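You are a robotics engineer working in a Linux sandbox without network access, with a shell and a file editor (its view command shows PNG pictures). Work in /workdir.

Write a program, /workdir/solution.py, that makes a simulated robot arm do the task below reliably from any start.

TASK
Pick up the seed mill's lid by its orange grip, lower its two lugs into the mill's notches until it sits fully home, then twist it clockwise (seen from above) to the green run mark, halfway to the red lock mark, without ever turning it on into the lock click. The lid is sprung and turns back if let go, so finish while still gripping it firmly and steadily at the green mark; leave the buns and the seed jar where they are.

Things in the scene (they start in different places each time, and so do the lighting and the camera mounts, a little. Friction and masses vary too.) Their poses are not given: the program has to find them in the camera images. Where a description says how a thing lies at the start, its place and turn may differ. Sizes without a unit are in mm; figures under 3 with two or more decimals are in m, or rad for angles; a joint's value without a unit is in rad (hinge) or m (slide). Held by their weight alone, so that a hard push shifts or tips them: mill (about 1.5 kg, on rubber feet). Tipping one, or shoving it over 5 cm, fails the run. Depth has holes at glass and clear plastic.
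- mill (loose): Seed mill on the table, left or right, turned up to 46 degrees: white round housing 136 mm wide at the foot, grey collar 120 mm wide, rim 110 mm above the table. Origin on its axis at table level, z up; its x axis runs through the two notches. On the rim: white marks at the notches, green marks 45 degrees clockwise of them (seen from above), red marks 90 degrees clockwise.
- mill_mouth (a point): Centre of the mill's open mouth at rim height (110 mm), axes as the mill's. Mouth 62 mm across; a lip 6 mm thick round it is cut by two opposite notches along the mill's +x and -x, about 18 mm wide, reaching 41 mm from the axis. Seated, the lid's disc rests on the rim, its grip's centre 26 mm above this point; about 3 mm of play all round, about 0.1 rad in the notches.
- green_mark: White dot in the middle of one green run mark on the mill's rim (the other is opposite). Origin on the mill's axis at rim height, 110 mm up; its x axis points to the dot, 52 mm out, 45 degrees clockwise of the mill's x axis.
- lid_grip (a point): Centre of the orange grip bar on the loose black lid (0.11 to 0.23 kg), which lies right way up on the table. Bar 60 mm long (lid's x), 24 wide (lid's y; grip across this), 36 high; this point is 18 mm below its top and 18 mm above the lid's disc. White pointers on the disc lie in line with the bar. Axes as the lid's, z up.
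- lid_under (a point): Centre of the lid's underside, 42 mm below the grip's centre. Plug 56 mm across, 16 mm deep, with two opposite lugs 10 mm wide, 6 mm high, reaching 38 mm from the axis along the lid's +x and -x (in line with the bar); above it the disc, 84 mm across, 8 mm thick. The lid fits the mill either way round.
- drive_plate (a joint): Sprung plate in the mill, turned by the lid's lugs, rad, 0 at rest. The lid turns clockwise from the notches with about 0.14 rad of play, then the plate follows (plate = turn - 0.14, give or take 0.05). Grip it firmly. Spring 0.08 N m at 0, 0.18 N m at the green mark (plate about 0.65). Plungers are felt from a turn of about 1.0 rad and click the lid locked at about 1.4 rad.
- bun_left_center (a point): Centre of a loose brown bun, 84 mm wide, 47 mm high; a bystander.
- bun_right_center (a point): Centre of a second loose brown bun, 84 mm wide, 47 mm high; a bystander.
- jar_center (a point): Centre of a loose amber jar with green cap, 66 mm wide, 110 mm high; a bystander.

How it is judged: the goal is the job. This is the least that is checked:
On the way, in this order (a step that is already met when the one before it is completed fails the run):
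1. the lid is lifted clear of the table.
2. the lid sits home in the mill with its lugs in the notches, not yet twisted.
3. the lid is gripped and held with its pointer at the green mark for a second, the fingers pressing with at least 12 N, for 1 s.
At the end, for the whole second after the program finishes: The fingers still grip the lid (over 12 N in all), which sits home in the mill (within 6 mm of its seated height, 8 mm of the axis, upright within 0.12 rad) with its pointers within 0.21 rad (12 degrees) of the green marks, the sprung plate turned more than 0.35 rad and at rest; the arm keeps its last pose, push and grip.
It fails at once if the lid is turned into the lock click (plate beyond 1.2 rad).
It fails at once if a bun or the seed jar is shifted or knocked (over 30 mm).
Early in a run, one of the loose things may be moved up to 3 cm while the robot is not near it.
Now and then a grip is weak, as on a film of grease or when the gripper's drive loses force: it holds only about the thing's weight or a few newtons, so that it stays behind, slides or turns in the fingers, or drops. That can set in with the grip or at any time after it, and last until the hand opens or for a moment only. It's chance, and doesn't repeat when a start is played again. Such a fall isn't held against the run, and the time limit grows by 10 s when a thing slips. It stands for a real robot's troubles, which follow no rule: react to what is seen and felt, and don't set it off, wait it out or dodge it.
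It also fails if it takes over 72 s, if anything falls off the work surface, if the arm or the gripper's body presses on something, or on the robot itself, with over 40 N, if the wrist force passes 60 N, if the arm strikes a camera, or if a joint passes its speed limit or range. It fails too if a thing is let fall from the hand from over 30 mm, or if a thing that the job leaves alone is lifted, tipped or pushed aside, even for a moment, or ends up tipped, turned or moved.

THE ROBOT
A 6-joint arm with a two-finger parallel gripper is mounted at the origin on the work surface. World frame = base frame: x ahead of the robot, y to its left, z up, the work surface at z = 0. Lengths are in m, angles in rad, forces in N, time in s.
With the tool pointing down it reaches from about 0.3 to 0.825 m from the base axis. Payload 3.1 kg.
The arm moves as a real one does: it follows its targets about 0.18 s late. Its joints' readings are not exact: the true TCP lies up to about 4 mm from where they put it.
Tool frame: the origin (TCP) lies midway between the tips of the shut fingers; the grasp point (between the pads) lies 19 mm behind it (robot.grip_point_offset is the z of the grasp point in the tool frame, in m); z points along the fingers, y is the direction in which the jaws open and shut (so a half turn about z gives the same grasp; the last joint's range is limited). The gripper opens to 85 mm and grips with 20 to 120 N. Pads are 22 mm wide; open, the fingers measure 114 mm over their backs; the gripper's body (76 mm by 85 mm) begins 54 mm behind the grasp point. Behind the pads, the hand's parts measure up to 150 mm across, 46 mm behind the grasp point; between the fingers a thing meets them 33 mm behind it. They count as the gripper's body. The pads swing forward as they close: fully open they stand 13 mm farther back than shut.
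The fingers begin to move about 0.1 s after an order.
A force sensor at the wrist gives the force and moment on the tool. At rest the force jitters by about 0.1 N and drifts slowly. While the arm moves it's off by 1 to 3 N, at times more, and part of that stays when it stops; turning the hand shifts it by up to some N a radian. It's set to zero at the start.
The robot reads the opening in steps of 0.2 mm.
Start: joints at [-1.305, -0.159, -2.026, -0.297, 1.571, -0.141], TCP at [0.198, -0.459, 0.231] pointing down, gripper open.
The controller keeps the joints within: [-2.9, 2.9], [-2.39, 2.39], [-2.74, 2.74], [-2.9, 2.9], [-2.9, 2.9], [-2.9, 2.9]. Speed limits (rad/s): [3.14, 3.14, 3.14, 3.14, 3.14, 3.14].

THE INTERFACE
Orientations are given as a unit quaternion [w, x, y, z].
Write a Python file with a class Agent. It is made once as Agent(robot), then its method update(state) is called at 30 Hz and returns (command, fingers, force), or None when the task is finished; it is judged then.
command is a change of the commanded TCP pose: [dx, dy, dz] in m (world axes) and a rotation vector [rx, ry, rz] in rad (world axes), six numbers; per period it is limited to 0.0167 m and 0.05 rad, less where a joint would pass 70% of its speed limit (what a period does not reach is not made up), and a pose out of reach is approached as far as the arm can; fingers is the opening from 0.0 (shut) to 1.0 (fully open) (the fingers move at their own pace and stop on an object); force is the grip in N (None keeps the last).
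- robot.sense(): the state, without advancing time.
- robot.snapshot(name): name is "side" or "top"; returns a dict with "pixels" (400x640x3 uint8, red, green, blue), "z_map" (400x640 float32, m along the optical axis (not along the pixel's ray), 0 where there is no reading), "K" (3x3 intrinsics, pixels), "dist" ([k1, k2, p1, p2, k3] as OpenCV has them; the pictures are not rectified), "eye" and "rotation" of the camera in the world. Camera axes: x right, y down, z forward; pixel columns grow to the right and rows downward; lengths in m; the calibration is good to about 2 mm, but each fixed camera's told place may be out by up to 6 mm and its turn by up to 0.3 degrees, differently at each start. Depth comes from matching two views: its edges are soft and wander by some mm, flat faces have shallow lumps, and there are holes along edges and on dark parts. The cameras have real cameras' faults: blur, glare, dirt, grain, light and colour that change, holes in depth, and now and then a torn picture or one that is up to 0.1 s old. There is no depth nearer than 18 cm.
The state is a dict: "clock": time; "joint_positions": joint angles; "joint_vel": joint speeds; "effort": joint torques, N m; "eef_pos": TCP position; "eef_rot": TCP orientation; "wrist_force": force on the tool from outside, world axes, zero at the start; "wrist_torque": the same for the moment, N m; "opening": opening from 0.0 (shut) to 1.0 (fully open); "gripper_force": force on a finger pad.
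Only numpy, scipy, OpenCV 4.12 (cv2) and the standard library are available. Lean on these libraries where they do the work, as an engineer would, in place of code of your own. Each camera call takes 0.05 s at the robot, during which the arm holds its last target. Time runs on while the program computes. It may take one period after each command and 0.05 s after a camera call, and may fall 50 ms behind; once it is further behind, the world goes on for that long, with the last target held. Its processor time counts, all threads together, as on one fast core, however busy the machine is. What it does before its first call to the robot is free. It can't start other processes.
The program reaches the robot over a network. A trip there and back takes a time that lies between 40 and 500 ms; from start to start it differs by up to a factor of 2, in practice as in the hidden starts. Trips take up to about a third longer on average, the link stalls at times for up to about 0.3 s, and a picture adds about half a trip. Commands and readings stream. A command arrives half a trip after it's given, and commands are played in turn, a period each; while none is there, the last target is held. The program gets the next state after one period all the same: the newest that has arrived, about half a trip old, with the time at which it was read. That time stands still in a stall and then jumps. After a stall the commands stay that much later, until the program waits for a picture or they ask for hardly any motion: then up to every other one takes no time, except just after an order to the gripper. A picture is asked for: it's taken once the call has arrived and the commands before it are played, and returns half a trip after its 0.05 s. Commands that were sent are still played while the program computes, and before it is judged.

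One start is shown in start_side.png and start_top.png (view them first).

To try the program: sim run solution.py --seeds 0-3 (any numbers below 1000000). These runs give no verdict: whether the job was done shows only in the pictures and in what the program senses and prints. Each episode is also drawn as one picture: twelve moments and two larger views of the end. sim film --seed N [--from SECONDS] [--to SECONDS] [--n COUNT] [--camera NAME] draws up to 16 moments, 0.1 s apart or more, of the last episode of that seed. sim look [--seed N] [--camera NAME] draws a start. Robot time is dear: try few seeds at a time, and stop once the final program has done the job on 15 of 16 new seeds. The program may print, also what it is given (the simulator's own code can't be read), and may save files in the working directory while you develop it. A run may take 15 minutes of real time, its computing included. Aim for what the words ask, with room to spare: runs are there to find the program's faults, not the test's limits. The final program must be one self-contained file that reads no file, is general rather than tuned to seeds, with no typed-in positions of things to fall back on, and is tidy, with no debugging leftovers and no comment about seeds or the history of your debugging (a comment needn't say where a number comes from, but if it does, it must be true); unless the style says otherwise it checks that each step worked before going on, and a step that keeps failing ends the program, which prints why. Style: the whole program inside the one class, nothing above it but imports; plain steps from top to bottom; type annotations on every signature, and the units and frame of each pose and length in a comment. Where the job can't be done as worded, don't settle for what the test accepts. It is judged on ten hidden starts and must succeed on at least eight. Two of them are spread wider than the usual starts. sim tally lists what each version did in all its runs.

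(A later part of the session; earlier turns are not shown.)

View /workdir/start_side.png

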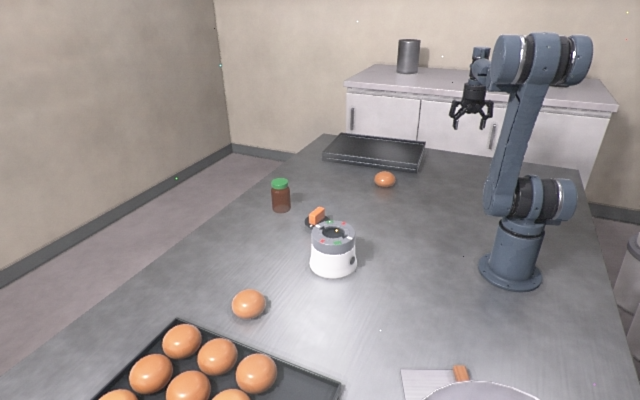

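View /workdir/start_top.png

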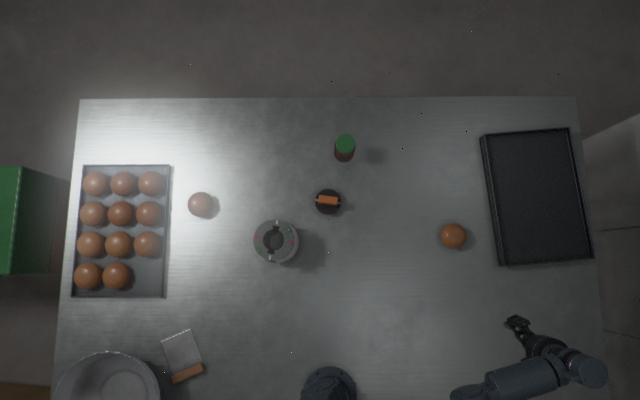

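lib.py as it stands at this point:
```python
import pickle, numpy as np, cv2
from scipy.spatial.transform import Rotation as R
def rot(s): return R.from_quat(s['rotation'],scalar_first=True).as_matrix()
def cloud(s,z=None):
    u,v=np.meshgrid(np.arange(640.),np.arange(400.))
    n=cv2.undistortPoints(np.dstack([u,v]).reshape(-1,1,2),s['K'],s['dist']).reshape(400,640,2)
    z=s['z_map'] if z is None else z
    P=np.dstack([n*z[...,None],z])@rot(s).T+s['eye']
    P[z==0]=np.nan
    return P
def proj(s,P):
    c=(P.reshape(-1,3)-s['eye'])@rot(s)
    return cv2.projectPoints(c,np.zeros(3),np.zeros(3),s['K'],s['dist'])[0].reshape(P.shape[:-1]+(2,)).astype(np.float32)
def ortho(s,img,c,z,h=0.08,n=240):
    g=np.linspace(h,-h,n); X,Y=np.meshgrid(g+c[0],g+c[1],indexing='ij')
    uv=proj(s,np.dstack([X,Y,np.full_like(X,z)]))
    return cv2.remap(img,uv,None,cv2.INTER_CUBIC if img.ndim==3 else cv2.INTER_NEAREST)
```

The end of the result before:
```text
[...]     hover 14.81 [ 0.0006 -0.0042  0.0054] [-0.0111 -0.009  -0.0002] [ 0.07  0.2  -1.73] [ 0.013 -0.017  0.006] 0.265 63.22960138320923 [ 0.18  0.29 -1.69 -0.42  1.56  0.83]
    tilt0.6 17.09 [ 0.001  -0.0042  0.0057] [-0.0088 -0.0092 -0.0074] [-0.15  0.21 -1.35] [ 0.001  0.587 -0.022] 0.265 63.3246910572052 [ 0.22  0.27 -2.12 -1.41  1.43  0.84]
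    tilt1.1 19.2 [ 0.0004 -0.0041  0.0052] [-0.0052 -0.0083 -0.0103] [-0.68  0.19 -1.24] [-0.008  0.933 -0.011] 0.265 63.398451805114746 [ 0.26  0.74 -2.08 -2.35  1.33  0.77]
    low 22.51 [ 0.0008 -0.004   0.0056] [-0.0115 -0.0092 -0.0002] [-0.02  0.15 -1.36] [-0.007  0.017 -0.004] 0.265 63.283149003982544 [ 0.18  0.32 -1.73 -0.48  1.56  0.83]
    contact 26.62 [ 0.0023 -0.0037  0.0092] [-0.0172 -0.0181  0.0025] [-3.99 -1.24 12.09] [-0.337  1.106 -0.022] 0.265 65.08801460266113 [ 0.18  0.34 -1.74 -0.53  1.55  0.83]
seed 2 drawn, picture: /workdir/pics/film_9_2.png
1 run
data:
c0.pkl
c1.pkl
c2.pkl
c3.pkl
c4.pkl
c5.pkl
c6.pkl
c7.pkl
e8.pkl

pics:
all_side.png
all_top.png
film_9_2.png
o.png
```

```bash
cd /workdir; cat > v4.py <<'E'
from lib import *
np.set_printoptions(precision=4,suppress=True,linewidth=200)
log,shots=pickle.load(open('data/e8.pkl','rb'))
for st,p,q,f in log[:12]+log[-100:-20:2]: print(round(st['clock'],2),p,st['eef_pos'],st['wrist_force'].round(1),st['wrist_torque'].round(2))
rows=[]
for s in shots[1:]:
    col=[]
    for c in s[1:3]:
        uv=proj(c,s[3]['eef_pos'][None])[0]
        col.append(cv2.resize(cv2.getRectSubPix(c['pixels'][:,:,::-1].copy(),(90,90),tuple(map(float,uv))),(315,315),interpolation=cv2.INTER_CUBIC))
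    rows.append(np.vstack(col))
rows.append(rows[-1]*0)
cv2.imwrite('pics/o.png',np.vstack([np.hstack(rows[:5]),np.hstack(rows[5:10])]))
E
python3 v4.py
```

View /workdir/pics/o.png

View /workdir/pics/film_9_2.png

```text
0.0 [ 0.1974 -0.455   0.226 ] [ 0.1972 -0.4552  0.226 ] [0. 0. 0.] [-0.  0.  0.]
1.15 [ 0.198  -0.4546  0.226 ] [ 0.1972 -0.4552  0.2261] [-0.1 -0.2  0.2] [-0.02  0.   -0.01]
1.18 [ 0.199  -0.4539  0.2259] [ 0.1972 -0.4552  0.2261] [ 0.  -0.2 -0.1] [ 0.    0.   -0.01]
1.22 [ 0.2004 -0.4529  0.2259] [ 0.1972 -0.4552  0.2261] [-0.1 -0.1 -0. ] [ 0.   -0.01  0.01]
1.25 [ 0.2021 -0.4517  0.2258] [ 0.1972 -0.4552  0.2261] [-0.1 -0.  -0. ] [-0.02  0.01  0.  ]
1.28 [ 0.2042 -0.4502  0.2256] [ 0.1972 -0.4552  0.2261] [ 0.  -0.2  0.1] [-0.    0.01 -0.01]
1.32 [ 0.2066 -0.4484  0.2255] [ 0.1972 -0.4552  0.2261] [-0.3 -0.1  0.1] [-0.    0.01  0.01]
1.35 [ 0.2094 -0.4465  0.2253] [ 0.1972 -0.4552  0.2261] [-0.  -0.1  0. ] [ 0.    0.01 -0.01]
1.37 [ 0.2125 -0.4443  0.2251] [ 0.1972 -0.4552  0.2261] [-0.2 -0.1  0.1] [0.   0.   0.01]
1.42 [ 0.2159 -0.4418  0.2249] [ 0.1972 -0.4552  0.2261] [ 0.3 -0.2 -0.3] [-0.01 -0.   -0.  ]
1.43 [ 0.2196 -0.4392  0.2247] [ 0.1972 -0.4551  0.2261] [ 0.1 -0.2 -0.5] [ 0.    0.02 -0.  ]
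1.47 [ 0.2236 -0.4363  0.2245] [ 0.1973 -0.4551  0.2263] [ 0.1 -0.1 -0.4] [-0.02  0.03  0.01]
23.82 [0.6105 0.1812 0.1502] [0.6111 0.1772 0.1577] [-0.  -0.  -1.2] [ 0.02 -0.01  0.01]
23.89 [0.6105 0.1812 0.1498] [0.6111 0.1772 0.1573] [-0.   0.1 -1.2] [-0.    0.01  0.  ]
23.95 [0.6105 0.1812 0.1494] [0.6111 0.1772 0.1569] [-0.2  0.  -1.3] [-0.01  0.02 -0.  ]
24.02 [0.6105 0.1812 0.149 ] [0.6111 0.1772 0.1565] [-0.3  0.1 -1.5] [-0.    0.01 -0.01]
24.08 [0.6105 0.1812 0.1486] [0.6111 0.1772 0.1561] [ 0.1  0.1 -1.3] [-0.01 -0.   -0.  ]
24.16 [0.6105 0.1812 0.1482] [0.6111 0.1772 0.1557] [ 0.   0.2 -1.3] [-0.01  0.01  0.01]
24.22 [0.6105 0.1812 0.1478] [0.6111 0.1772 0.1553] [ 0.1  0.3 -1.2] [ 0.01  0.02 -0.01]
24.29 [0.6105 0.1812 0.1474] [0.6111 0.1772 0.1549] [-0.1  0.3 -1.4] [ 0.01  0.   -0.01]
24.36 [0.6105 0.1812 0.147 ] [0.6111 0.1772 0.1545] [-0.1  0.2 -1.4] [ 0.01 -0.01  0.  ]
24.41 [0.6105 0.1812 0.1466] [0.6111 0.1772 0.1542] [-0.  -0.  -1.4] [-0.    0.01 -0.  ]
24.49 [0.6105 0.1812 0.1462] [0.6111 0.1772 0.1537] [ 0.2 -0.  -1.2] [0.01 0.02 0.01]
24.57 [0.6105 0.1812 0.1458] [0.6112 0.1772 0.1533] [ 0.1  0.1 -1.3] [-0.01 -0.01 -0.01]
24.62 [0.6105 0.1812 0.1454] [0.6112 0.1772 0.153 ] [ 0.1  0.1 -1.5] [ 0.01 -0.    0.01]
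24.7 [0.6105 0.1812 0.145 ] [0.6111 0.1772 0.1525] [ 0.1 -0.1 -1.7] [ 0.01  0.   -0.02]
24.77 [0.6105 0.1812 0.1446] [0.6111 0.1772 0.1522] [-0.   0.2 -1.5] [-0.01  0.01 -0.  ]
24.83 [0.6105 0.1812 0.1442] [0.6111 0.1772 0.1517] [-0.   0.3 -1.4] [0.   0.   0.01]
24.88 [0.6105 0.1812 0.1438] [0.6111 0.1772 0.1515] [ 0.1  0.1 -1.2] [-0.01 -0.   -0.  ]
24.96 [0.6105 0.1812 0.1434] [0.6111 0.1772 0.151 ] [ 0.2  0.3 -1.6] [-0.02 -0.    0.  ]
25.02 [0.6105 0.1812 0.143 ] [0.6111 0.1772 0.1506] [-0.   0.3 -1.7] [-0.01  0.01 -0.01]
25.06 [0.6105 0.1812 0.1426] [0.6111 0.1772 0.1504] [-0.1  0.1 -1.5] [ 0.01 -0.01  0.02]
25.06 [0.6105 0.1812 0.1422] [0.6111 0.1772 0.1504] [-0.1  0.1 -1.5] [ 0.01 -0.01  0.02]
25.23 [0.6105 0.1812 0.1418] [0.6111 0.1772 0.1494] [-0.1  0.3 -1.6] [-0.   -0.01  0.  ]
25.3 [0.6105 0.1812 0.1414] [0.6111 0.1772 0.149 ] [-0.   0.3 -1.8] [0.   0.   0.01]
25.34 [0.6105 0.1812 0.141 ] [0.6111 0.1772 0.1489] [-0.1 -0.1 -1.8] [ 0.01  0.   -0.01]
25.43 [0.6105 0.1812 0.1406] [0.6112 0.1772 0.1486] [-0.1  0.1 -1.5] [ 0.01  0.01 -0.01]
25.47 [0.6105 0.1812 0.1402] [0.6112 0.1772 0.1484] [-0.3  0.2 -1.5] [-0.01 -0.   -0.01]
25.55 [0.6105 0.1812 0.1398] [0.6112 0.1772 0.148 ] [-0.2  0.  -1.5] [ 0.01 -0.   -0.  ]
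25.62 [0.6105 0.1812 0.1394] [0.6113 0.1772 0.1478] [-0.1  0.3 -1.1] [-0.    0.   -0.01]
25.69 [0.6105 0.1812 0.139 ] [0.6115 0.1772 0.1478] [-0.6 -0.   1.1] [-0.07  0.13 -0.  ]
25.75 [0.6105 0.1812 0.1386] [0.6116 0.1772 0.1477] [-1.2 -0.1  2.5] [-0.1   0.26 -0.03]
25.82 [0.6105 0.1812 0.1384] [0.6118 0.1773 0.1477] [-1.5  0.1  3.8] [-0.12  0.37 -0.03]
25.88 [0.6105 0.1812 0.1384] [0.612  0.1773 0.1477] [-1.8  0.   5.8] [-0.16  0.49 -0.01]
25.96 [0.6105 0.1812 0.1384] [0.6122 0.1773 0.1477] [-2.4 -0.1  7.6] [-0.16  0.6  -0.03]
26.03 [0.6105 0.1812 0.1384] [0.6124 0.1773 0.1477] [-2.8 -0.   8.8] [-0.19  0.72 -0.02]
26.1 [0.6105 0.1812 0.1384] [0.6125 0.1774 0.1477] [-3.3 -0.4 10.2] [-0.21  0.85 -0.04]
26.15 [0.6105 0.1812 0.1384] [0.6126 0.1774 0.1476] [-3.4 -0.4 10.5] [-0.21  0.9  -0.05]
26.22 [0.6105 0.1812 0.1384] [0.6127 0.1775 0.1476] [-3.1 -1.  11.2] [-0.34  0.86 -0.  ]
26.27 [0.6105 0.1812 0.1384] [0.6128 0.1775 0.1476] [-4.2 -0.9 12.1] [-0.27  1.08 -0.02]
26.37 [0.6105 0.1812 0.1384] [0.6128 0.1775 0.1476] [-3.7 -1.  11.8] [-0.28  1.   -0.02]
26.37 [0.6105 0.1812 0.1384] [0.6128 0.1775 0.1476] [-3.7 -1.  11.8] [-0.28  1.   -0.02]
```

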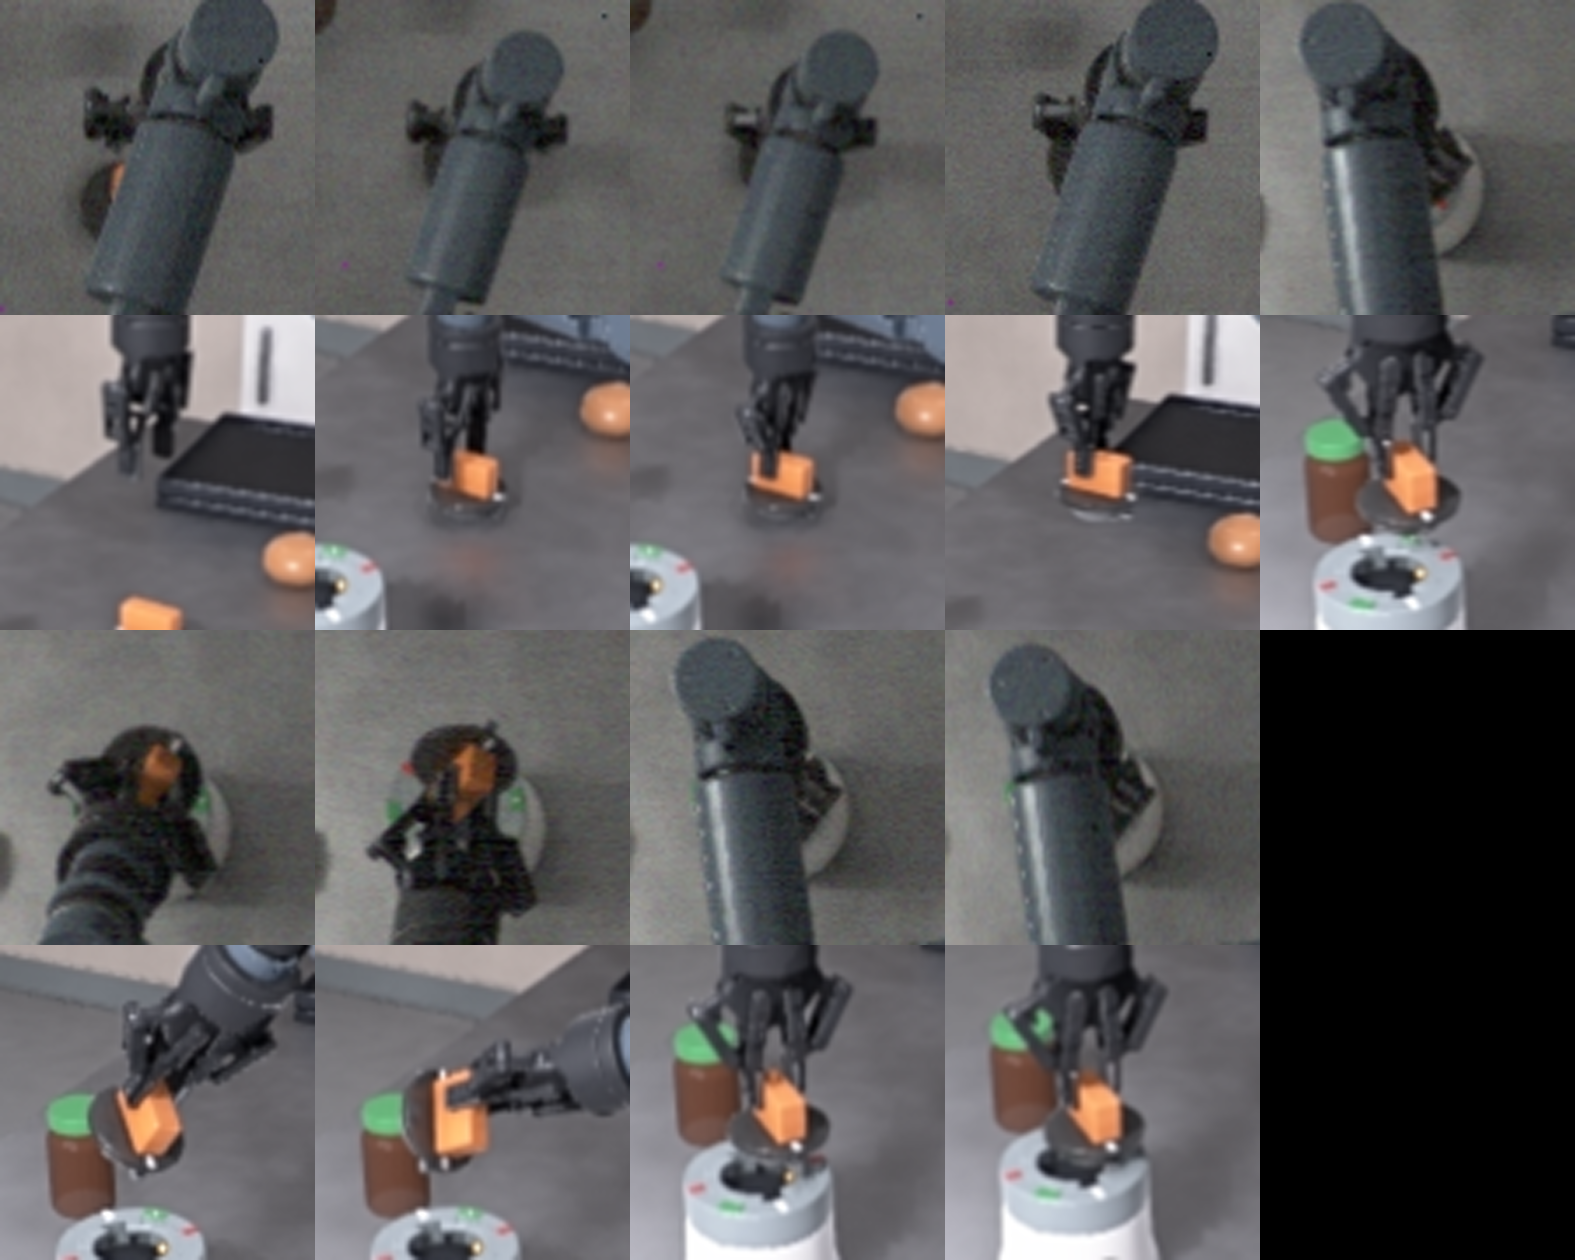

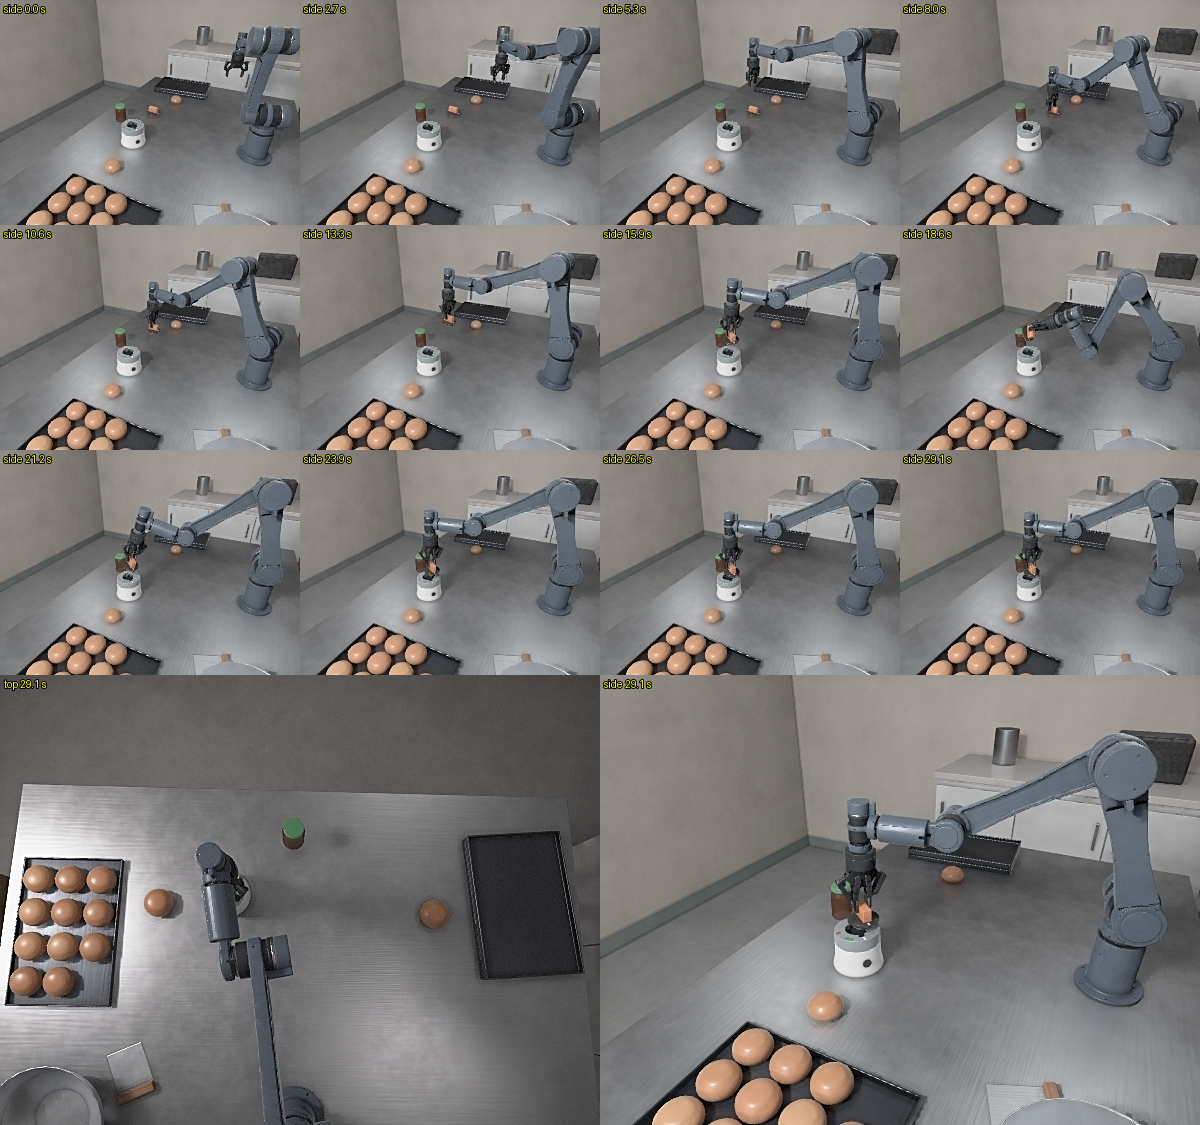

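```bash
cd /workdir; cat > solution.py <<'E'
from collections import deque
from collections.abc import Generator
from typing import Any

import cv2
import numpy as np
from scipy import optimize, spatial
from scipy.spatial.transform import Rotation


class Agent:
    """Seats the seed mill's lid and holds it twisted to the green mark.

    The camera and the arm disagree by more than the lid's play in the mouth. So the lid is first set down
    beside the mill, turned as the notches are: seeing where the hand left it measures that disagreement.

    Units: m, rad, N, s. A pose is [x, y, z, yaw] in the world frame (z up, table at z = 0), yaw being the
    heading of the thing's x axis. The hand always points down and its pose is the TCP's. The lid's pose is
    its grip's centre, the mill's is its mouth's centre. A step is a generator of one command per period.
    """

    Step = Generator[np.ndarray, None, Any]

    class Fault(Exception):
        """A step did not work; the message says why."""

    PERIOD = 1 / 30  # s
    ATTEMPTS = 5

    RIM_Z = 0.110  # m, the mill's rim above the table
    GRIP_Z = 0.042  # m, the grip's centre above the lid's underside
    PLUG = 0.016  # m, depth of the lid's plug
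    BAR_WIDTH = 0.024  # m
    GREEN = -np.pi / 4  # rad about world z, from the notches to the green marks

    STROKE = 0.085  # m between the fully open fingers
    SQUEEZE = 80.0  # N
    TCP_Z = 0.031  # m, the TCP above the underside of the gripped lid: the tips clear the disc by 7 mm
    TRAVEL_Z = 0.19  # m, world height at which the empty hand passes over everything
    CLEARANCE = 0.03  # m between the carried lid and what it passes over
    TOUCH = 5.0  # N, change of wrist force that counts as contact

    CELL = 0.004  # m, cell of the plan-view grids
    CORNER = np.array([0.15, -0.52])  # m, world x and y of the grids' first cell

    def __init__(self, robot: Any) -> None:
        self.robot = robot
        self.state: dict = {}
        self.forces: deque = deque(maxlen=8)  # latest wrist forces, N, world axes
        self.torques: deque = deque(maxlen=8)  # latest wrist moments about world z, N m
        self.fingers = 1.0  # ordered opening, 0 to 1
        self.hand = np.zeros(4)  # commanded pose
        self.lid = np.zeros(4)  # pose as the camera has it
        self.mill = np.zeros(4)  # pose as the camera has it
        self.obstacles = np.zeros((0, 3))  # world points, m, of all that stands on the table but the lid
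        self.bias = np.zeros(4)  # a pose as the camera has it less the same pose as the arm has it
        self.bias_known = False
        self.steps = self.job()

    def update(self, state: dict) -> tuple[np.ndarray, float, float] | None:
        self.state = state
        self.forces.append(state["wrist_force"])
        self.torques.append(state["wrist_torque"][2])
        command = next(self.steps, None)
        return None if command is None else (command, self.fingers, self.SQUEEZE)

    # ---------------------------------------------------------------- the job

    def job(self) -> Step:
        self.hand = self.measured_hand()
        for _ in range(self.ATTEMPTS):
            try:
                yield from self.survey()
                if not self.lid_is_staged():
                    yield from self.grip_lid(self.yaw_for_staging())
                    yield from self.stage_lid()
                if not self.lid_is_staged():
                    raise self.Fault("the lid did not stay as it was set down")
                yield from self.grip_lid(self.nearest_yaw(self.lid[3], self.mill[3]))
                yield from self.seat_lid()
                yield from self.twist_lid()
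                print("Done: holding the lid at the green mark.")
                return
            except self.Fault as fault:
                print(f"{self.state['clock']:.1f} s: {fault}")
                yield from self.free_hand()
        print(f"Stopped: {self.ATTEMPTS} attempts failed, for the reasons above.")

    def survey(self) -> Step:
        """Take the arm out of the top camera's way, though not far from the lid, and look."""
        if not self.mill.any():
            self.look()
        bearings = [self.bearing(self.lid), self.bearing(self.mill)]
        sides = (min(bearings) - 0.55, max(bearings) + 0.55)
        side = min(sides, key=lambda angle: abs(angle - self.bearing(self.hand)))
        yaw = np.clip(self.hand[3], side - 2.0, side + 2.0)
        yield from self.move(np.array([0.36 * np.cos(side), 0.36 * np.sin(side), self.TRAVEL_Z, yaw]))
        yield from self.pause(0.1)
        self.look()
        yield from self.level_hand()

    def lid_is_staged(self) -> bool:
        """Whether the lid lies on the table near the mill, turned as the notches are, with the bias measured."""
        turn = self.nearest_yaw(self.lid[3], self.mill[3]) - self.mill[3]
        near = np.linalg.norm((self.lid - self.mill)[:2]) < 0.32
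        return self.bias_known and self.lid_on_table() and near and abs(turn) < 0.25

    def yaw_for_staging(self) -> float:
        """Of the ways to grip the bar, the one within the wrist's range that best shows the bias: a wide turn."""
        if self.bias_known:
            return self.nearest_yaw(self.lid[3], self.mill[3])
        yaws = [yaw for yaw in self.lid[3] + np.pi * np.arange(-1, 2) if abs(yaw - self.bearing(self.lid)) < 2.5]
        return min(yaws, key=lambda yaw: abs(abs(yaw - self.mill[3]) - 2.0))

    def grip_lid(self, yaw: float) -> Step:
        grasp = self.lid - self.bias
        grasp[2] += self.TCP_Z - self.GRIP_Z + (0.0 if self.lid_on_table() else 0.007)
        grasp[3] = yaw
        self.fingers = 1.0
        yield from self.move(self.at_height(grasp, max(self.TRAVEL_Z, grasp[2] + 0.04)))
        yield from self.move(self.at_height(grasp, grasp[2] + 0.018))
        if (yield from self.feel_to(grasp[2])):
            raise self.Fault("a finger came down on something")
        yield from self.close_fingers()

    def stage_lid(self) -> Step:
        """Set the lid down beside the mill, see where it lies, and so measure the bias."""
        gripped = self.hand.copy()
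        from_table = self.lid_on_table()
        released = yield from self.set_lid_down()
        yield from self.survey()
        # The fingers centre the bar across its width, so that part of the miss is all bias. Along the bar the
        # lid kept the offset it was gripped with, and only the turn made since tells this from the bias.
        miss = (self.lid - self.bias - released)[:2]
        along, across = self.heading(released[3]), self.heading(released[3] + np.pi / 2)
        if abs(miss @ across) > 0.02 or abs(self.nearest_yaw(self.lid[3], released[3]) - released[3]) > 0.08:
            raise self.Fault("the lid moved as it was let go")
        first = self.heading(gripped[3])
        leverage = 1 - first @ along
        lengthwise = (miss @ along + (miss @ across) * (first @ across)) * leverage / (leverage**2 + 0.1)
        self.bias[:2] += (miss @ across) * across
        if from_table and not self.bias_known and abs(lengthwise) < 0.013:
            self.bias[:2] += lengthwise * along
        self.bias_known = True

    def set_lid_down(self) -> Generator[np.ndarray, None, np.ndarray]:
        """Carry the gripped lid low to a free spot and leave it there. Returns the hand's pose as it let go."""
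        spot = self.free_spot()
        if self.hand[2] > self.RIM_Z:
            yield from self.lift_off_mill()
        route = spatial.KDTree(self.path(self.hand, spot, np.linspace(0, 1, 30))[:, :2])
        beneath = self.obstacles[route.query(self.obstacles[:, :2])[0] < 0.08]
        height = beneath[:, 2].max(initial=0.005) + self.CLEARANCE + self.TCP_Z
        yield from self.move(self.at_height(self.hand, max(height, self.hand[2])), carrying=True)
        yield from self.move(self.at_height(spot, self.hand[2]), carrying=True)
        yield from self.move(self.at_height(spot, self.TCP_Z + self.CLEARANCE), carrying=True)
        yield from self.feel_to(self.TCP_Z - 0.001)
        self.check_carried()
        released = self.hand.copy()
        yield from self.let_go()
        return released

    def lift_off_mill(self) -> Step:
        """Draw the lid off the mill; if it is in the mouth, line its lugs up with the notches first."""
        notches = self.nearest_yaw(self.mill[3], self.hand[3])
        in_mouth = self.hand[2] < self.RIM_Z + self.TCP_Z
        if in_mouth and abs(notches - self.hand[3]) < 1.0:
            yield from self.turn_to(notches)
        if (yield from self.feel_to(self.hand[2] + self.PLUG)):
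            raise self.Fault("the lid is caught in the mill")

    def seat_lid(self) -> Step:
        """Lower the lid until it is home; where it lands on the rim, try a ring of places round about."""
        above = self.at_height(self.mill - self.bias, self.RIM_Z + self.TCP_Z + self.CLEARANCE)
        home_z = self.hand[2] + self.RIM_Z - self.PLUG
        yield from self.move(self.at_height(self.hand, above[2]), carrying=True)
        yield from self.move(above, carrying=True)
        ring = [0.0035 * self.heading(angle) for angle in np.radians([0, 180, 120, 300, 240, 60])]
        for offset in [np.zeros(2), *ring]:
            if offset.any():
                yield from self.move(self.at_height(self.hand, self.hand[2] + 0.003), carrying=True)
                yield from self.move(self.at_height(above, self.hand[2]) + np.r_[offset, 0, 0], carrying=True)
            touched = yield from self.feel_to(home_z - 0.005)
            self.check_carried()
            proud = self.hand[2] - home_z
            if proud < 0.004:
                if not touched:
                    print("The lid gave way in the fingers as it was pressed home.")
                yield from self.pause(0.2)
                return
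            if abs(proud - self.PLUG) > 0.004:
                break
        raise self.Fault(f"the lid stops {proud * 1000:.0f} mm short of home")

    def twist_lid(self) -> Step:
        """Twist to the green mark and hold there; a grip that gives way is taken afresh back at the notches."""
        notches = self.hand[3]
        for _ in range(3):
            if self.grip_is_firm():
                rest = np.mean(self.torques)
                reached = yield from self.turn_to(notches + self.GREEN)
                if not reached:
                    raise self.Fault("the lid jams as it is twisted")
                if (yield from self.hold_steady()):
                    if np.mean(self.torques) - rest < 0.06:
                        raise self.Fault("the mill's spring is not felt")
                    return
            print(f"{self.state['clock']:.1f} s: the grip is weak, taking it afresh")
            yield from self.turn_to(notches)
            yield from self.open_fingers()
            yield from self.close_fingers()
        raise self.Fault("the grip keeps giving way")

    def hold_steady(self) -> Generator[np.ndarray, None, bool]:
        """Whether the grip stays firm, with the arm at rest, for 1.4 s on end."""
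        yield from self.settle()
        firm_since = firm_until = self.state["clock"]
        while self.state["clock"] - firm_until < 0.5:
            yield np.zeros(6)
            if not self.grip_is_firm():
                firm_since = self.state["clock"]
                continue
            firm_until = self.state["clock"]
            if firm_until - firm_since > 1.4:
                return True
        return False

    def free_hand(self) -> Step:
        """After a fault: put the lid back on the table if it hangs in the fingers, and get clear."""
        if self.lid_in_fingers() and self.hand[2] > self.TCP_Z + 0.005:
            try:
                yield from self.set_lid_down()
                return
            except self.Fault as fault:
                print(f"{self.state['clock']:.1f} s: {fault}")
        yield from self.let_go()

    # ---------------------------------------------------------------- the fingers

    def lid_in_fingers(self) -> bool:
        return self.fingers == 0.0 and self.state["opening"] * self.STROKE > self.BAR_WIDTH / 2

    def grip_is_firm(self) -> bool:
        square = abs(self.state["opening"] * self.STROKE - self.BAR_WIDTH) < 0.004
        return square and self.state["gripper_force"] > self.SQUEEZE / 2

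    def check_carried(self) -> None:
        if not self.lid_in_fingers():
            raise self.Fault("the lid slipped out of the fingers")

    def close_fingers(self) -> Step:
        """Shut on the bar; if the grip is not firm, open and shut once more."""
        for _ in range(2):
            self.fingers = 0.0
            for _ in range(round(2.0 / self.PERIOD)):
                yield np.zeros(6)
                if self.grip_is_firm():
                    yield from self.pause(0.2)
                    return
            yield from self.open_fingers()
        raise self.Fault("the fingers get no firm grip on the bar")

    def open_fingers(self) -> Step:
        self.fingers = 0.7
        for _ in range(round(2.0 / self.PERIOD)):
            yield np.zeros(6)
            if self.state["opening"] > 0.5:
                return

    def let_go(self) -> Step:
        yield from self.open_fingers()
        yield from self.move(self.at_height(self.hand, max(self.TRAVEL_Z, self.hand[2])))

    # ---------------------------------------------------------------- the arm

    def command(self, pose: np.ndarray) -> np.ndarray:
        """The command that takes the hand to a pose one period away."""
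        change = pose - self.hand
        self.hand = pose.copy()
        return np.r_[change[:3], 0.0, 0.0, change[3]]

    def move(self, goal: np.ndarray, carrying: bool = False) -> Step:
        """Move smoothly to a pose, at up to about 0.4 m/s and within the joints' speeds."""
        change = goal - self.hand
        swing = self.bearing(goal) - self.bearing(self.hand)
        distance = np.linalg.norm(change[:3])
        seconds = 1.5 * max(distance / 0.4, np.sqrt(distance), abs(change[3]) / 1.4, abs(change[3] - swing) / 1.9)
        times = np.linspace(0, 1, int(seconds / self.PERIOD) + 3)[1:]
        for pose in self.path(self.hand, goal, times**2 * (3 - 2 * times)):
            if carrying:
                self.check_carried()
            yield self.command(pose)

    def feel_to(self, z: float) -> Generator[np.ndarray, None, bool]:
        """Creep up or down to a world height, stopping lightly on whatever is met. Returns whether it met anything.

        The command never leads the measured height by more than 4 mm, which bounds the force whatever the delay.
        """
        yield from self.settle()
        rest = np.mean(self.forces, axis=0)[2]
        sign = np.sign(z - self.hand[2])
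        deadline = self.state["clock"] + 10.0
        while self.state["clock"] < deadline:
            measured = self.state["eef_pos"][2]
            if sign * (rest - np.median(list(self.forces)[-3:], axis=0)[2]) > self.TOUCH:
                yield self.command(self.at_height(self.hand, measured + sign * 0.0009))
                yield from self.pause(0.5)
                if sign * (rest - self.forces[-1][2]) > self.TOUCH / 2:
                    return True
                continue
            left = abs(z - self.hand[2])
            if left < 1e-6 and abs(z - measured) < 0.001:
                return False
            lead = sign * (self.hand[2] - measured)
            step = min(left, np.clip(left, 0.006, 0.02) * self.PERIOD, max(0.004 - lead, 0.0))
            yield self.command(self.at_height(self.hand, self.hand[2] + sign * step))
        raise self.Fault("the arm does not follow")

    def turn_to(self, yaw: float) -> Generator[np.ndarray, None, bool]:
        """Turn the lid in the mill, giving way sideways so as not to shove the mill. Returns False if it jams."""
        rest_force, rest_torque = np.mean(self.forces, axis=0)[:2], np.mean(self.torques)
        sign = np.sign(yaw - self.hand[3])
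        while abs(yaw - self.hand[3]) > 1e-6:
            if sign * (rest_torque - np.median(self.torques)) > 0.5:
                return False
            push = np.median(list(self.forces)[-3:], axis=0)[:2] - rest_force
            excess = max(np.linalg.norm(push) - 2.0, 0.0)  # N
            shift = push / max(np.linalg.norm(push), 1.0) * min(0.0006 * excess, 0.005) * self.PERIOD
            turn = min(abs(yaw - self.hand[3]), max(0.45 - 0.12 * excess, 0.12) * self.PERIOD)
            yield self.command(self.hand + np.r_[shift, 0.0, sign * turn])
        return True

    def settle(self) -> Step:
        """Wait, for at most 1.5 s, until the readings have caught up with the commands."""
        for _ in range(round(1.5 / self.PERIOD)):
            lag = self.measured_hand() - self.hand
            if np.linalg.norm(lag[:3]) < 0.002 and abs(lag[3]) < 0.02:
                break
            yield np.zeros(6)
        yield from self.pause(0.2)

    def pause(self, seconds: float) -> Step:
        for _ in range(round(seconds / self.PERIOD)):
            yield np.zeros(6)

    def level_hand(self) -> Step:
        """With the arm at rest: adopt its measured pose if the commands have drifted from it, and point it down."""
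        self.state = self.robot.sense()
        measured = self.measured_hand()
        upright = Rotation.from_euler("xz", [np.pi, measured[3]])
        tilt = (upright * Rotation.from_quat(self.state["eef_rot"], scalar_first=True).inv()).as_rotvec()
        drift = measured - self.hand
        if np.linalg.norm(drift[:3]) > 0.001 or abs(drift[3]) > 0.004 or np.linalg.norm(tilt) > 0.004:
            self.hand = measured
            for _ in range(5):
                yield np.r_[np.zeros(3), tilt / 5]

    def measured_hand(self) -> np.ndarray:
        """The hand's pose by the joints' readings, its yaw taken in the same revolution as the commanded one."""
        axis = Rotation.from_quat(self.state["eef_rot"], scalar_first=True).apply([1.0, 0.0, 0.0])
        turn = (self.bearing(axis) - self.hand[3] + np.pi) % (2 * np.pi) - np.pi
        return np.r_[self.state["eef_pos"], self.hand[3] + turn]

    # ---------------------------------------------------------------- geometry

    def path(self, start: np.ndarray, goal: np.ndarray, shares: np.ndarray) -> np.ndarray:
        """Poses at the given shares of the way between two poses, swinging round the robot's base."""
        first, last = (np.r_[np.hypot(*pose[:2]), self.bearing(pose), pose[2:]] for pose in (start, goal))
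        radius, angle, z, yaw = (first + shares[:, None] * (last - first)).T
        return np.c_[radius * np.cos(angle), radius * np.sin(angle), z, yaw]

    def free_spot(self) -> np.ndarray:
        """A pose on the table near the mill and the hand, turned as the notches are, with room for the hand."""
        ring = np.array([self.heading(angle) for angle in np.radians(np.arange(0, 360, 10))])
        spots = self.mill[:2] + np.vstack([radius * ring for radius in (0.18, 0.21, 0.24, 0.27)])
        spots = spots[(spots[:, 0] > 0.38) & (abs(spots[:, 1]) < 0.36) & (np.hypot(*spots.T) < 0.70)]
        others = self.obstacles[np.linalg.norm(self.obstacles[:, :2] - self.mill[:2], axis=1) > 0.09]
        spots = spots[spatial.KDTree(others[:, :2]).query(spots)[0] > 0.115]
        if not len(spots):
            raise self.Fault("there is no room beside the mill to set the lid down")
        cost = 3 * np.linalg.norm(spots - self.mill[:2], axis=1) + np.linalg.norm(spots - self.hand[:2], axis=1)
        return np.r_[spots[cost.argmin()], 0.0, self.mill[3]] - self.bias

    def lid_on_table(self) -> bool:
        return self.lid[2] < self.RIM_Z

    @staticmethod
    def at_height(pose: np.ndarray, z: float) -> np.ndarray:
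        return np.array([pose[0], pose[1], z, pose[3]])

    @staticmethod
    def bearing(point: np.ndarray) -> float:
        return float(np.arctan2(point[1], point[0]))

    @staticmethod
    def heading(yaw: float) -> np.ndarray:
        return np.array([np.cos(yaw), np.sin(yaw)])

    @staticmethod
    def nearest_yaw(yaw: float, near: float) -> float:
        """The yaw, give or take half turns, that lies nearest to another."""
        return near + (yaw - near + np.pi / 2) % np.pi - np.pi / 2

    # ---------------------------------------------------------------- seeing

    def look(self) -> None:
        """Find the lid, the mill and the obstacles in the median of three top pictures."""
        shots = [self.robot.snapshot("top") for _ in range(3)]
        shot = dict(shots[0])
        for key in ("pixels", "z_map"):
            a, b, c = (each[key] for each in shots)
            shot[key] = np.maximum(np.minimum(a, b), np.minimum(np.maximum(a, b), c))
        points, colours = self.point_cloud(shot)
        self.lid = self.find_lid(shot, points, colours)
        if self.lid_on_table():
            self.mill = self.find_mill(shot, points)
            points = points[np.linalg.norm(points[:, :2] - self.lid[:2], axis=1) > 0.055]
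            self.obstacles = points[points[:, 2] > 0.025]

    def point_cloud(self, shot: dict) -> tuple[np.ndarray, np.ndarray]:
        """World points (m) on and just above the table within reach, and their colours with the table made grey."""
        rows, columns = np.nonzero(shot["z_map"])
        flat = cv2.undistortPoints(np.c_[columns, rows].astype(float)[:, None], shot["K"], shot["dist"])[:, 0]
        local = np.c_[flat, np.ones(len(flat))] * shot["z_map"][rows, columns, None]
        points = local @ Rotation.from_quat(shot["rotation"], scalar_first=True).as_matrix().T + shot["eye"]
        x, y, z = points.T
        keep = (x > 0.2) & (x < 0.86) & (abs(y) < 0.5) & (z > -0.03) & (z < 0.18)
        points, colours = points[keep], shot["pixels"][rows[keep], columns[keep]].astype(float)
        points[:, 2] -= np.median(points[:, 2])
        table = np.median(colours, axis=0)
        return points, colours * table.mean() / table

    def find_lid(self, shot: dict, points: np.ndarray, colours: np.ndarray) -> np.ndarray:
        """The lid's pose: a narrow orange thing on a raised disc that is not orange."""
        red, green, blue = colours.T
        orange = (red - blue > 0.15 * red + 5) & (red > 1.12 * green) & (points[:, 2] > 0.02)
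        raised = ~orange & (points[:, 2] > 0.012)
        score = self.share(points[orange], 0.0, 0.016) - self.share(points[orange], 0.02, 0.042)
        score += 0.5 * self.share(points[raised], 0.02, 0.04)
        centre, strength = self.peak(score)
        bar = points[orange & (np.linalg.norm(points[:, :2] - centre, axis=1) < 0.038)]
        if strength < 0.6 or len(bar) < 40:
            raise self.Fault("the lid's grip is not to be seen")
        axis = np.linalg.eigh(np.cov(bar[:, :2].T))[1][:, 1]
        z = np.median(bar[:, 2]) - 0.01
        guess = np.r_[bar[:, :2].mean(axis=0), z if z > self.RIM_Z else self.GRIP_Z, self.bearing(axis)]
        parts = [  # lid frame: the bar's top, the bar, the pointers, the disc
            self.box(-0.03, 0.03, self.BAR_WIDTH, 0.018, 0.018),
            self.box(-0.03, 0.03, self.BAR_WIDTH, -0.018, 0.018),
            self.box(-0.041, 0.041, 0.004, -0.018, -0.017),
            self.cylinder(0.042, -0.026, -0.018),
        ]
        return self.fit("lid", shot, parts, self.cylinder(0.048, -0.018, 0.018), guess)

    def find_mill(self, shot: dict, points: np.ndarray) -> np.ndarray:
        """The mill's pose: a ring at rim height, turned as its white, green and red marks say."""
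        high = points[abs(points[:, 2] - self.RIM_Z + 0.005) < 0.025]
        centre, strength = self.peak(self.share(high, 0.035, 0.058) - self.share(high, 0.07, 0.09))
        if strength < 0.5:
            raise self.Fault("the mill is not to be seen")
        # Read the colours round the marks' circle in steps of 5 degrees, for each of many likely centres.
        centres = centre + 0.002 * np.mgrid[-6:7, -6:7].reshape(2, -1).T
        angles = np.radians(np.arange(0, 360, 5))
        circles = centres[:, None] + 0.052 * np.c_[np.cos(angles), np.sin(angles)]
        where = self.project(shot, np.dstack([circles, np.full(circles.shape[:2], self.RIM_Z)]))
        image = cv2.GaussianBlur(shot["pixels"].astype(np.float32), (0, 0), 0.7)
        rim = cv2.remap(image, where.astype(np.float32), None, cv2.INTER_LINEAR)
        rim -= np.median(rim, axis=1, keepdims=True)
        rim = rim[:, :36] + rim[:, 36:]
        redness = rim[..., 0] - rim[..., 1]
        score = rim.min(axis=2) / 2 + np.roll(redness, 18, 1) - sum(np.roll(redness, k, 1) for k in (8, 9, 10)) / 3
        best_centre, best_angle = np.unravel_index(score.argmax(), score.shape)
        guess = np.r_[centres[best_centre], self.RIM_Z, angles[best_angle]]
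        parts = [  # mouth frame: the white, green and red marks, the mouth, the notches
            self.place(self.box(0.045, 0.059, width, 0.0, 0.0), np.array([0.0, 0.0, 0.0, side + angle]))
            for side in (0.0, np.pi)
            for angle, width in ((0.0, 0.005), (self.GREEN, 0.019), (2 * self.GREEN, 0.006))
        ] + [self.cylinder(0.031, 0.0, 0.0), self.box(-0.041, 0.041, 0.018, 0.0, 0.0)]
        return self.fit("mill", shot, parts, self.cylinder(0.059, 0.0, 0.0), guess)

    def fit(self, name: str, shot: dict, parts: list[np.ndarray], region: np.ndarray, guess: np.ndarray) -> np.ndarray:
        """Refine a pose's x, y and yaw until a drawing of the parts, each in the colour that suits best, matches.

        The parts (nearest first) and the region compared are convex bodies: corners in m in the thing's frame.
        """
        outline = cv2.convexHull(np.round(self.project(shot, self.place(region, guess))).astype(np.int32))
        rows, columns = np.nonzero(cv2.fillConvexPoly(np.zeros(shot["z_map"].shape, np.uint8), outline, 1))
        pixels = np.c_[columns, rows].astype(float)
        seen = shot["pixels"][rows, columns].astype(float)
        shading = (pixels - pixels.mean(axis=0)) / 20
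        scale = np.array([[0.001, 0, 0, 0], [0, 0.001, 0, 0], [0, 0, 0, 0.03]])  # pose per unit of each unknown

        def mismatch(change: np.ndarray) -> np.ndarray:
            uncovered, layers = np.ones(len(pixels)), []
            for part in parts:
                cover = self.coverage(self.project(shot, self.place(part, guess + change @ scale)), pixels)
                layers.append(uncovered * cover)
                uncovered = uncovered * (1 - cover)
            drawing = np.column_stack([*layers, uncovered, shading])
            paint = np.linalg.solve(drawing.T @ drawing + 1e-3 * np.eye(drawing.shape[1]), drawing.T @ seen)
            return (drawing @ paint - seen).ravel()

        result = optimize.least_squares(mismatch, np.zeros(3), loss="soft_l1", f_scale=6, ftol=1e-3, max_nfev=15)
        if np.mean(result.fun**2) > 0.5 * seen.var(axis=0).mean():
            raise self.Fault(f"what is seen does not look like the upright {name}")
        pose = guess + result.x @ scale
        pose[3] = self.nearest_yaw(pose[3], 0.0)
        return pose

    def share(self, points: np.ndarray, inner: float, outer: float) -> np.ndarray:
        """For each plan-view cell, the share of the ring round it (radii in m) that the world points fill."""
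        grid = np.zeros((180, 260), np.float32)
        grid[tuple(((points[:, :2] - self.CORNER) / self.CELL).astype(int).T)] = 1
        radius = np.hypot(*np.mgrid[-25:26, -25:26]) * self.CELL
        ring = ((radius >= inner) & (radius < outer)).astype(np.float32)
        return cv2.filter2D(grid, -1, ring / ring.sum())

    def peak(self, score: np.ndarray) -> tuple[np.ndarray, float]:
        """World x and y (m) of a plan-view grid's highest cell, and its value."""
        cell = np.array(np.unravel_index(score.argmax(), score.shape))
        return self.CORNER + (cell + 0.5) * self.CELL, float(score.max())

    @staticmethod
    def coverage(corners: np.ndarray, pixels: np.ndarray) -> np.ndarray:
        """How much, from 0 to 1, of each pixel the slightly blurred convex hull of the corners covers."""
        hull = corners[cv2.convexHull(corners.astype(np.float32), returnPoints=False)[:, 0]]
        edges = np.roll(hull, -1, axis=0) - hull
        normals = np.c_[edges[:, 1], -edges[:, 0]] / (np.linalg.norm(edges, axis=1, keepdims=True) + 1e-9)
        outside = pixels @ normals.T - (hull * normals).sum(axis=1)
        if len(hull) > 8:  # a round outline has no corners to soften
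            outside = outside.max(axis=1, keepdims=True)
        return np.prod(0.5 - 0.5 * np.tanh(outside / 0.9), axis=1)

    @staticmethod
    def project(shot: dict, points: np.ndarray) -> np.ndarray:
        """Pixel column and row of world points (m)."""
        axes = Rotation.from_quat(shot["rotation"], scalar_first=True).as_matrix()
        local = (points.reshape(-1, 3) - shot["eye"]) @ axes
        pixels = cv2.projectPoints(local, np.zeros(3), np.zeros(3), shot["K"], shot["dist"])[0]
        return pixels.reshape(*points.shape[:-1], 2)

    @staticmethod
    def place(points: np.ndarray, pose: np.ndarray) -> np.ndarray:
        """Points (m) of a thing's own frame in the frame that its pose is given in."""
        return Rotation.from_rotvec([0.0, 0.0, pose[3]]).apply(points) + pose[:3]

    @staticmethod
    def box(x_from: float, x_to: float, width: float, z_from: float, z_to: float) -> np.ndarray:
        """Corners (m) of a box centred in y."""
        return np.array([[x, y, z] for x in (x_from, x_to) for y in (-width / 2, width / 2) for z in (z_from, z_to)])

    @staticmethod
    def cylinder(radius: float, z_from: float, z_to: float) -> np.ndarray:
        """Points (m) round the ends of a cylinder on the z axis."""
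        angles = np.linspace(0, 2 * np.pi, 24, endpoint=False)
        return np.array([[radius * np.cos(a), radius * np.sin(a), z] for z in {z_from, z_to} for a in angles])
E
cat > devtail.py <<'E'

import pickle, os, time
np.set_printoptions(precision=4,suppress=True,linewidth=200)
Base=Agent
class Agent(Base):
    def __init__(s,robot):
        s.log=[]; s.shots=[]; s.tag=''
        class P:
            def snapshot(_,n):
                x=robot.snapshot(n); s.shots.append(x); return x
            def sense(_): return robot.sense()
        super().__init__(P()); s.real=robot
    def update(s,st):
        r=super().update(st)
        s.log.append((s.tag,dict(st),s.hand.copy(),s.fingers))
        if r is None:
            end=s.real.snapshot('side'); n=f'data/r{int(time.time()*10)%10**6}.pkl'
            print('saved',n); pickle.dump(dict(log=s.log,shots=s.shots,end=end,mill=s.mill,bias=s.bias),open(n,'wb'))
        return r
    def look(s):
        super().look(); print(f"  {s.state['clock']:.1f} look",s.lid,s.mill)
    def stage_lid(s):
        yield from super().stage_lid(); print('  bias',s.bias[:2]*1e3)
    def feel_to(s,z):
        s.tag='feel'; t=s.state['clock']
        r=yield from super().feel_to(z); s.tag=''
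        print(f"  {t:.1f}-{s.state['clock']:.1f} feel {z:.4f} -> {s.hand[2]:.4f} {r}",s.forces[-1].round(1)); return r
    def turn_to(s,y):
        s.tag='turn'; h=s.hand.copy(); f=np.mean(s.forces,0); t=np.mean(s.torques)
        r=yield from super().turn_to(y); s.tag=''; s.f0=f; s.t0=t
        print(f"  {s.state['clock']:.1f} turn",r,'shift',(s.hand-h)[:2]*1e3); return r
    def hold_steady(s):
        r=yield from super().hold_steady()
        print('  hold',r,'dF',(np.mean(s.forces,0)-s.f0).round(1),'dT',round(np.mean(s.torques)-s.t0,3),'open',round(s.state['opening'],3),round(s.state['gripper_force'])); return r
E
cat > probe.py <<'E'
    def seat_lid(s):
        yield from super().seat_lid()
        h=s.hand.copy(); up=h+[0,0,.003,0]; yield from s.move(up); yield from s.pause(.6); f0=np.mean(s.forces,0); out=[]
        for a in range(4):
            d=s.heading(h[3]+a*np.pi/2); yield from s.move(up); yield from s.pause(.3)
            for k in range(75):
                if (f0-np.mean(list(s.forces)[-2:],0))[:2]@d>1.5: break
                yield s.command(s.hand+np.r_[d*.00012,0,0])
            out.append((s.state['eef_pos'][:2]-h[:2])@d*1e3)
        print('  walls',np.round(out,1),'centre err',round((out[0]-out[2])/2,1),round((out[1]-out[3])/2,1))
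        yield from s.move(up); yield from s.move(h); yield from s.pause(.7)
E
cat > off.py <<'E'
import pickle,time,numpy as np
from solution import Agent
np.set_printoptions(precision=4,suppress=True)
for k in range(8):
    d=pickle.load(open(f'data/c{k}.pkl','rb')); it=iter(d['top'])
    class R: snapshot=staticmethod(lambda n:next(it))
    a=Agent(R); t=time.process_time(); a.look(); a.hand=a.lid; print(a.lid,a.mill,a.free_spot(),round(time.process_time()-t,2))
E
OMP_NUM_THREADS=1 python3 off.py && cat solution.py devtail.py probe.py > dev.py && sim run dev.py --seeds 0-2
```

```text
[0.5329 0.0106 0.042  0.7891] [ 0.6059  0.171   0.11   -0.7798] [ 0.5443  0.0019  0.     -0.7798] 0.64
[ 0.5262 -0.1735  0.042  -1.2428] [ 0.5532  0.0953  0.11   -0.6757] [ 0.522  -0.082   0.     -0.6757] 0.64
[0.5108 0.1182 0.042  0.668 ] [ 0.5303 -0.1172  0.11    0.1342] [0.5303 0.0628 0.     0.1342] 0.69
[ 0.6407 -0.1376  0.042  -0.0797] [ 0.6105  0.1812  0.11   -0.6548] [ 0.6418  0.0039  0.     -0.6548] 0.73
[0.5908 0.2322 0.042  1.4538] [ 0.4022 -0.1296  0.11    0.7198] [0.4922 0.0263 0.     0.7198] 0.63
[ 0.5446  0.3047  0.042  -1.2095] [ 0.498  -0.1165  0.11   -0.4364] [ 0.5292  0.0607  0.     -0.4364] 0.65
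[0.5113 0.291  0.042  1.1696] [ 0.4659 -0.1871  0.11   -0.3455] [ 0.4972 -0.0099  0.     -0.3455] 0.62
[ 0.5864 -0.2402  0.042  -1.5032] [ 0.4551  0.1255  0.11   -0.1978] [ 0.5166 -0.0437  0.     -0.1978] 0.68
seed 0: ran (51.07 s, 0.28 s of it while the program computed)
  peaks (forces smoothed over 0.04 s; joint_speed as a share of its limit): {'wrist_N': 12.95, 'joint_speed': 0.59}
  printed:
      0.0 look [0.5329 0.0106 0.042  0.7891] [ 0.6059  0.171   0.11   -0.7795]
      2.2 look [0.5329 0.0106 0.042  0.7879] [ 0.6059  0.171   0.11   -0.7801]
      5.4-8.5 feel 0.0310 -> 0.0310 False [ 1.7 -1.6  0.1]
      11.7-16.6 feel 0.0300 -> 0.0306 True [-3.1  0.2  7.6]
      18.9 look [ 0.5431  0.0123  0.042  -0.7503] [ 0.6059  0.171   0.11   -0.7799]
      bias [4.5959 4.6445]
      21.9-25.7 feel 0.0310 -> 0.0310 False [-1.3  0.1  0.2]
      27.9-34.9 feel 0.1200 -> 0.1244 True [-3.4  0.  10.3]
      walls [0.6 0.4 1.4 3.6] centre err -0.4 -1.6
      46.2 turn True shift [-2.316  -1.1782]
      hold True dF [-4.6 -2.   7.2] dT 0.398 open 0.265 83
    Done: holding the lid at the green mark.
    saved data/r180047.pkl
seed 1: ran (51.79 s, 0.35 s of it while the program computed)
  peaks (forces smoothed over 0.04 s; joint_speed as a share of its limit): {'wrist_N': 13.14, 'joint_speed': 0.49}
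  printed:
      0.0 look [0.5908 0.2322 0.042  1.4544] [ 0.4022 -0.1296  0.11    0.7197]
      1.9 look [0.5908 0.2322 0.042  1.4526] [ 0.4022 -0.1296  0.11    0.7197]
      6.2-9.5 feel 0.0310 -> 0.0310 False [-0.8 -0.3  0.2]
      13.5-18.7 feel 0.0300 -> 0.0307 True [-2.2  2.3  7.8]
      21.4 look [0.5122 0.054  0.042  0.6844] [ 0.4022 -0.1296  0.11    0.7197]
      bias [-5.0646  5.7777]
      24.5-28.1 feel 0.0310 -> 0.0310 False [0.2 2.6 0.3]
      30.5-37.0 feel 0.1200 -> 0.1248 True [-3.6  3.9 12.8]
      walls [ 0.6  2.5  3.1 -0.8] centre err -1.2 1.6
      46.9 turn True shift [ 0.2228 -0.1798]
      hold True dF [-0.6 -6.3  3.7] dT 0.169 open 0.265 83
    Done: holding the lid at the green mark.
    saved data/r180061.pkl
seed 2: ran (50.23 s, 0.38 s of it while the program computed)
  peaks (forces smoothed over 0.04 s; joint_speed as a share of its limit): {'wrist_N': 12.29, 'joint_speed': 0.5}
  printed:
      0.0 look [ 0.6408 -0.1376  0.042  -0.08  ] [ 0.6105  0.1812  0.11   -0.6555]
      1.9 look [ 0.6407 -0.1376  0.042  -0.0814] [ 0.6201  0.2085  0.11   -0.6524]
      5.2-8.4 feel 0.0310 -> 0.0310 False [-0.2  0.5  0.2]
      10.5-15.7 feel 0.0300 -> 0.0307 True [-2.   0.7  6.8]
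      18.6 look [ 0.6221  0.0365  0.042  -0.6217] [ 0.62    0.2086  0.11   -0.6535]
      bias [5.4511 5.3482]
      22.1-25.3 feel 0.0310 -> 0.0310 False [ 0.1  0.3 -0.3]
      27.5-34.7 feel 0.1200 -> 0.1246 True [-3.1  0.   9.9]
      walls [ 0.8 -0.4  1.9  3.5] centre err -0.6 -2.0
      45.4 turn True shift [-2.1743 -0.9101]
      hold True dF [-5.8 -2.3  4.8] dT 0.399 open 0.265 83
    Done: holding the lid at the green mark.
    saved data/r180049.pkl
seed 0 drawn, picture: /workdir/pics/film_12_0.png
seed 1 drawn, picture: /workdir/pics/film_12_1.png
seed 2 drawn, picture: /workdir/pics/film_12_2.png
3 run
```

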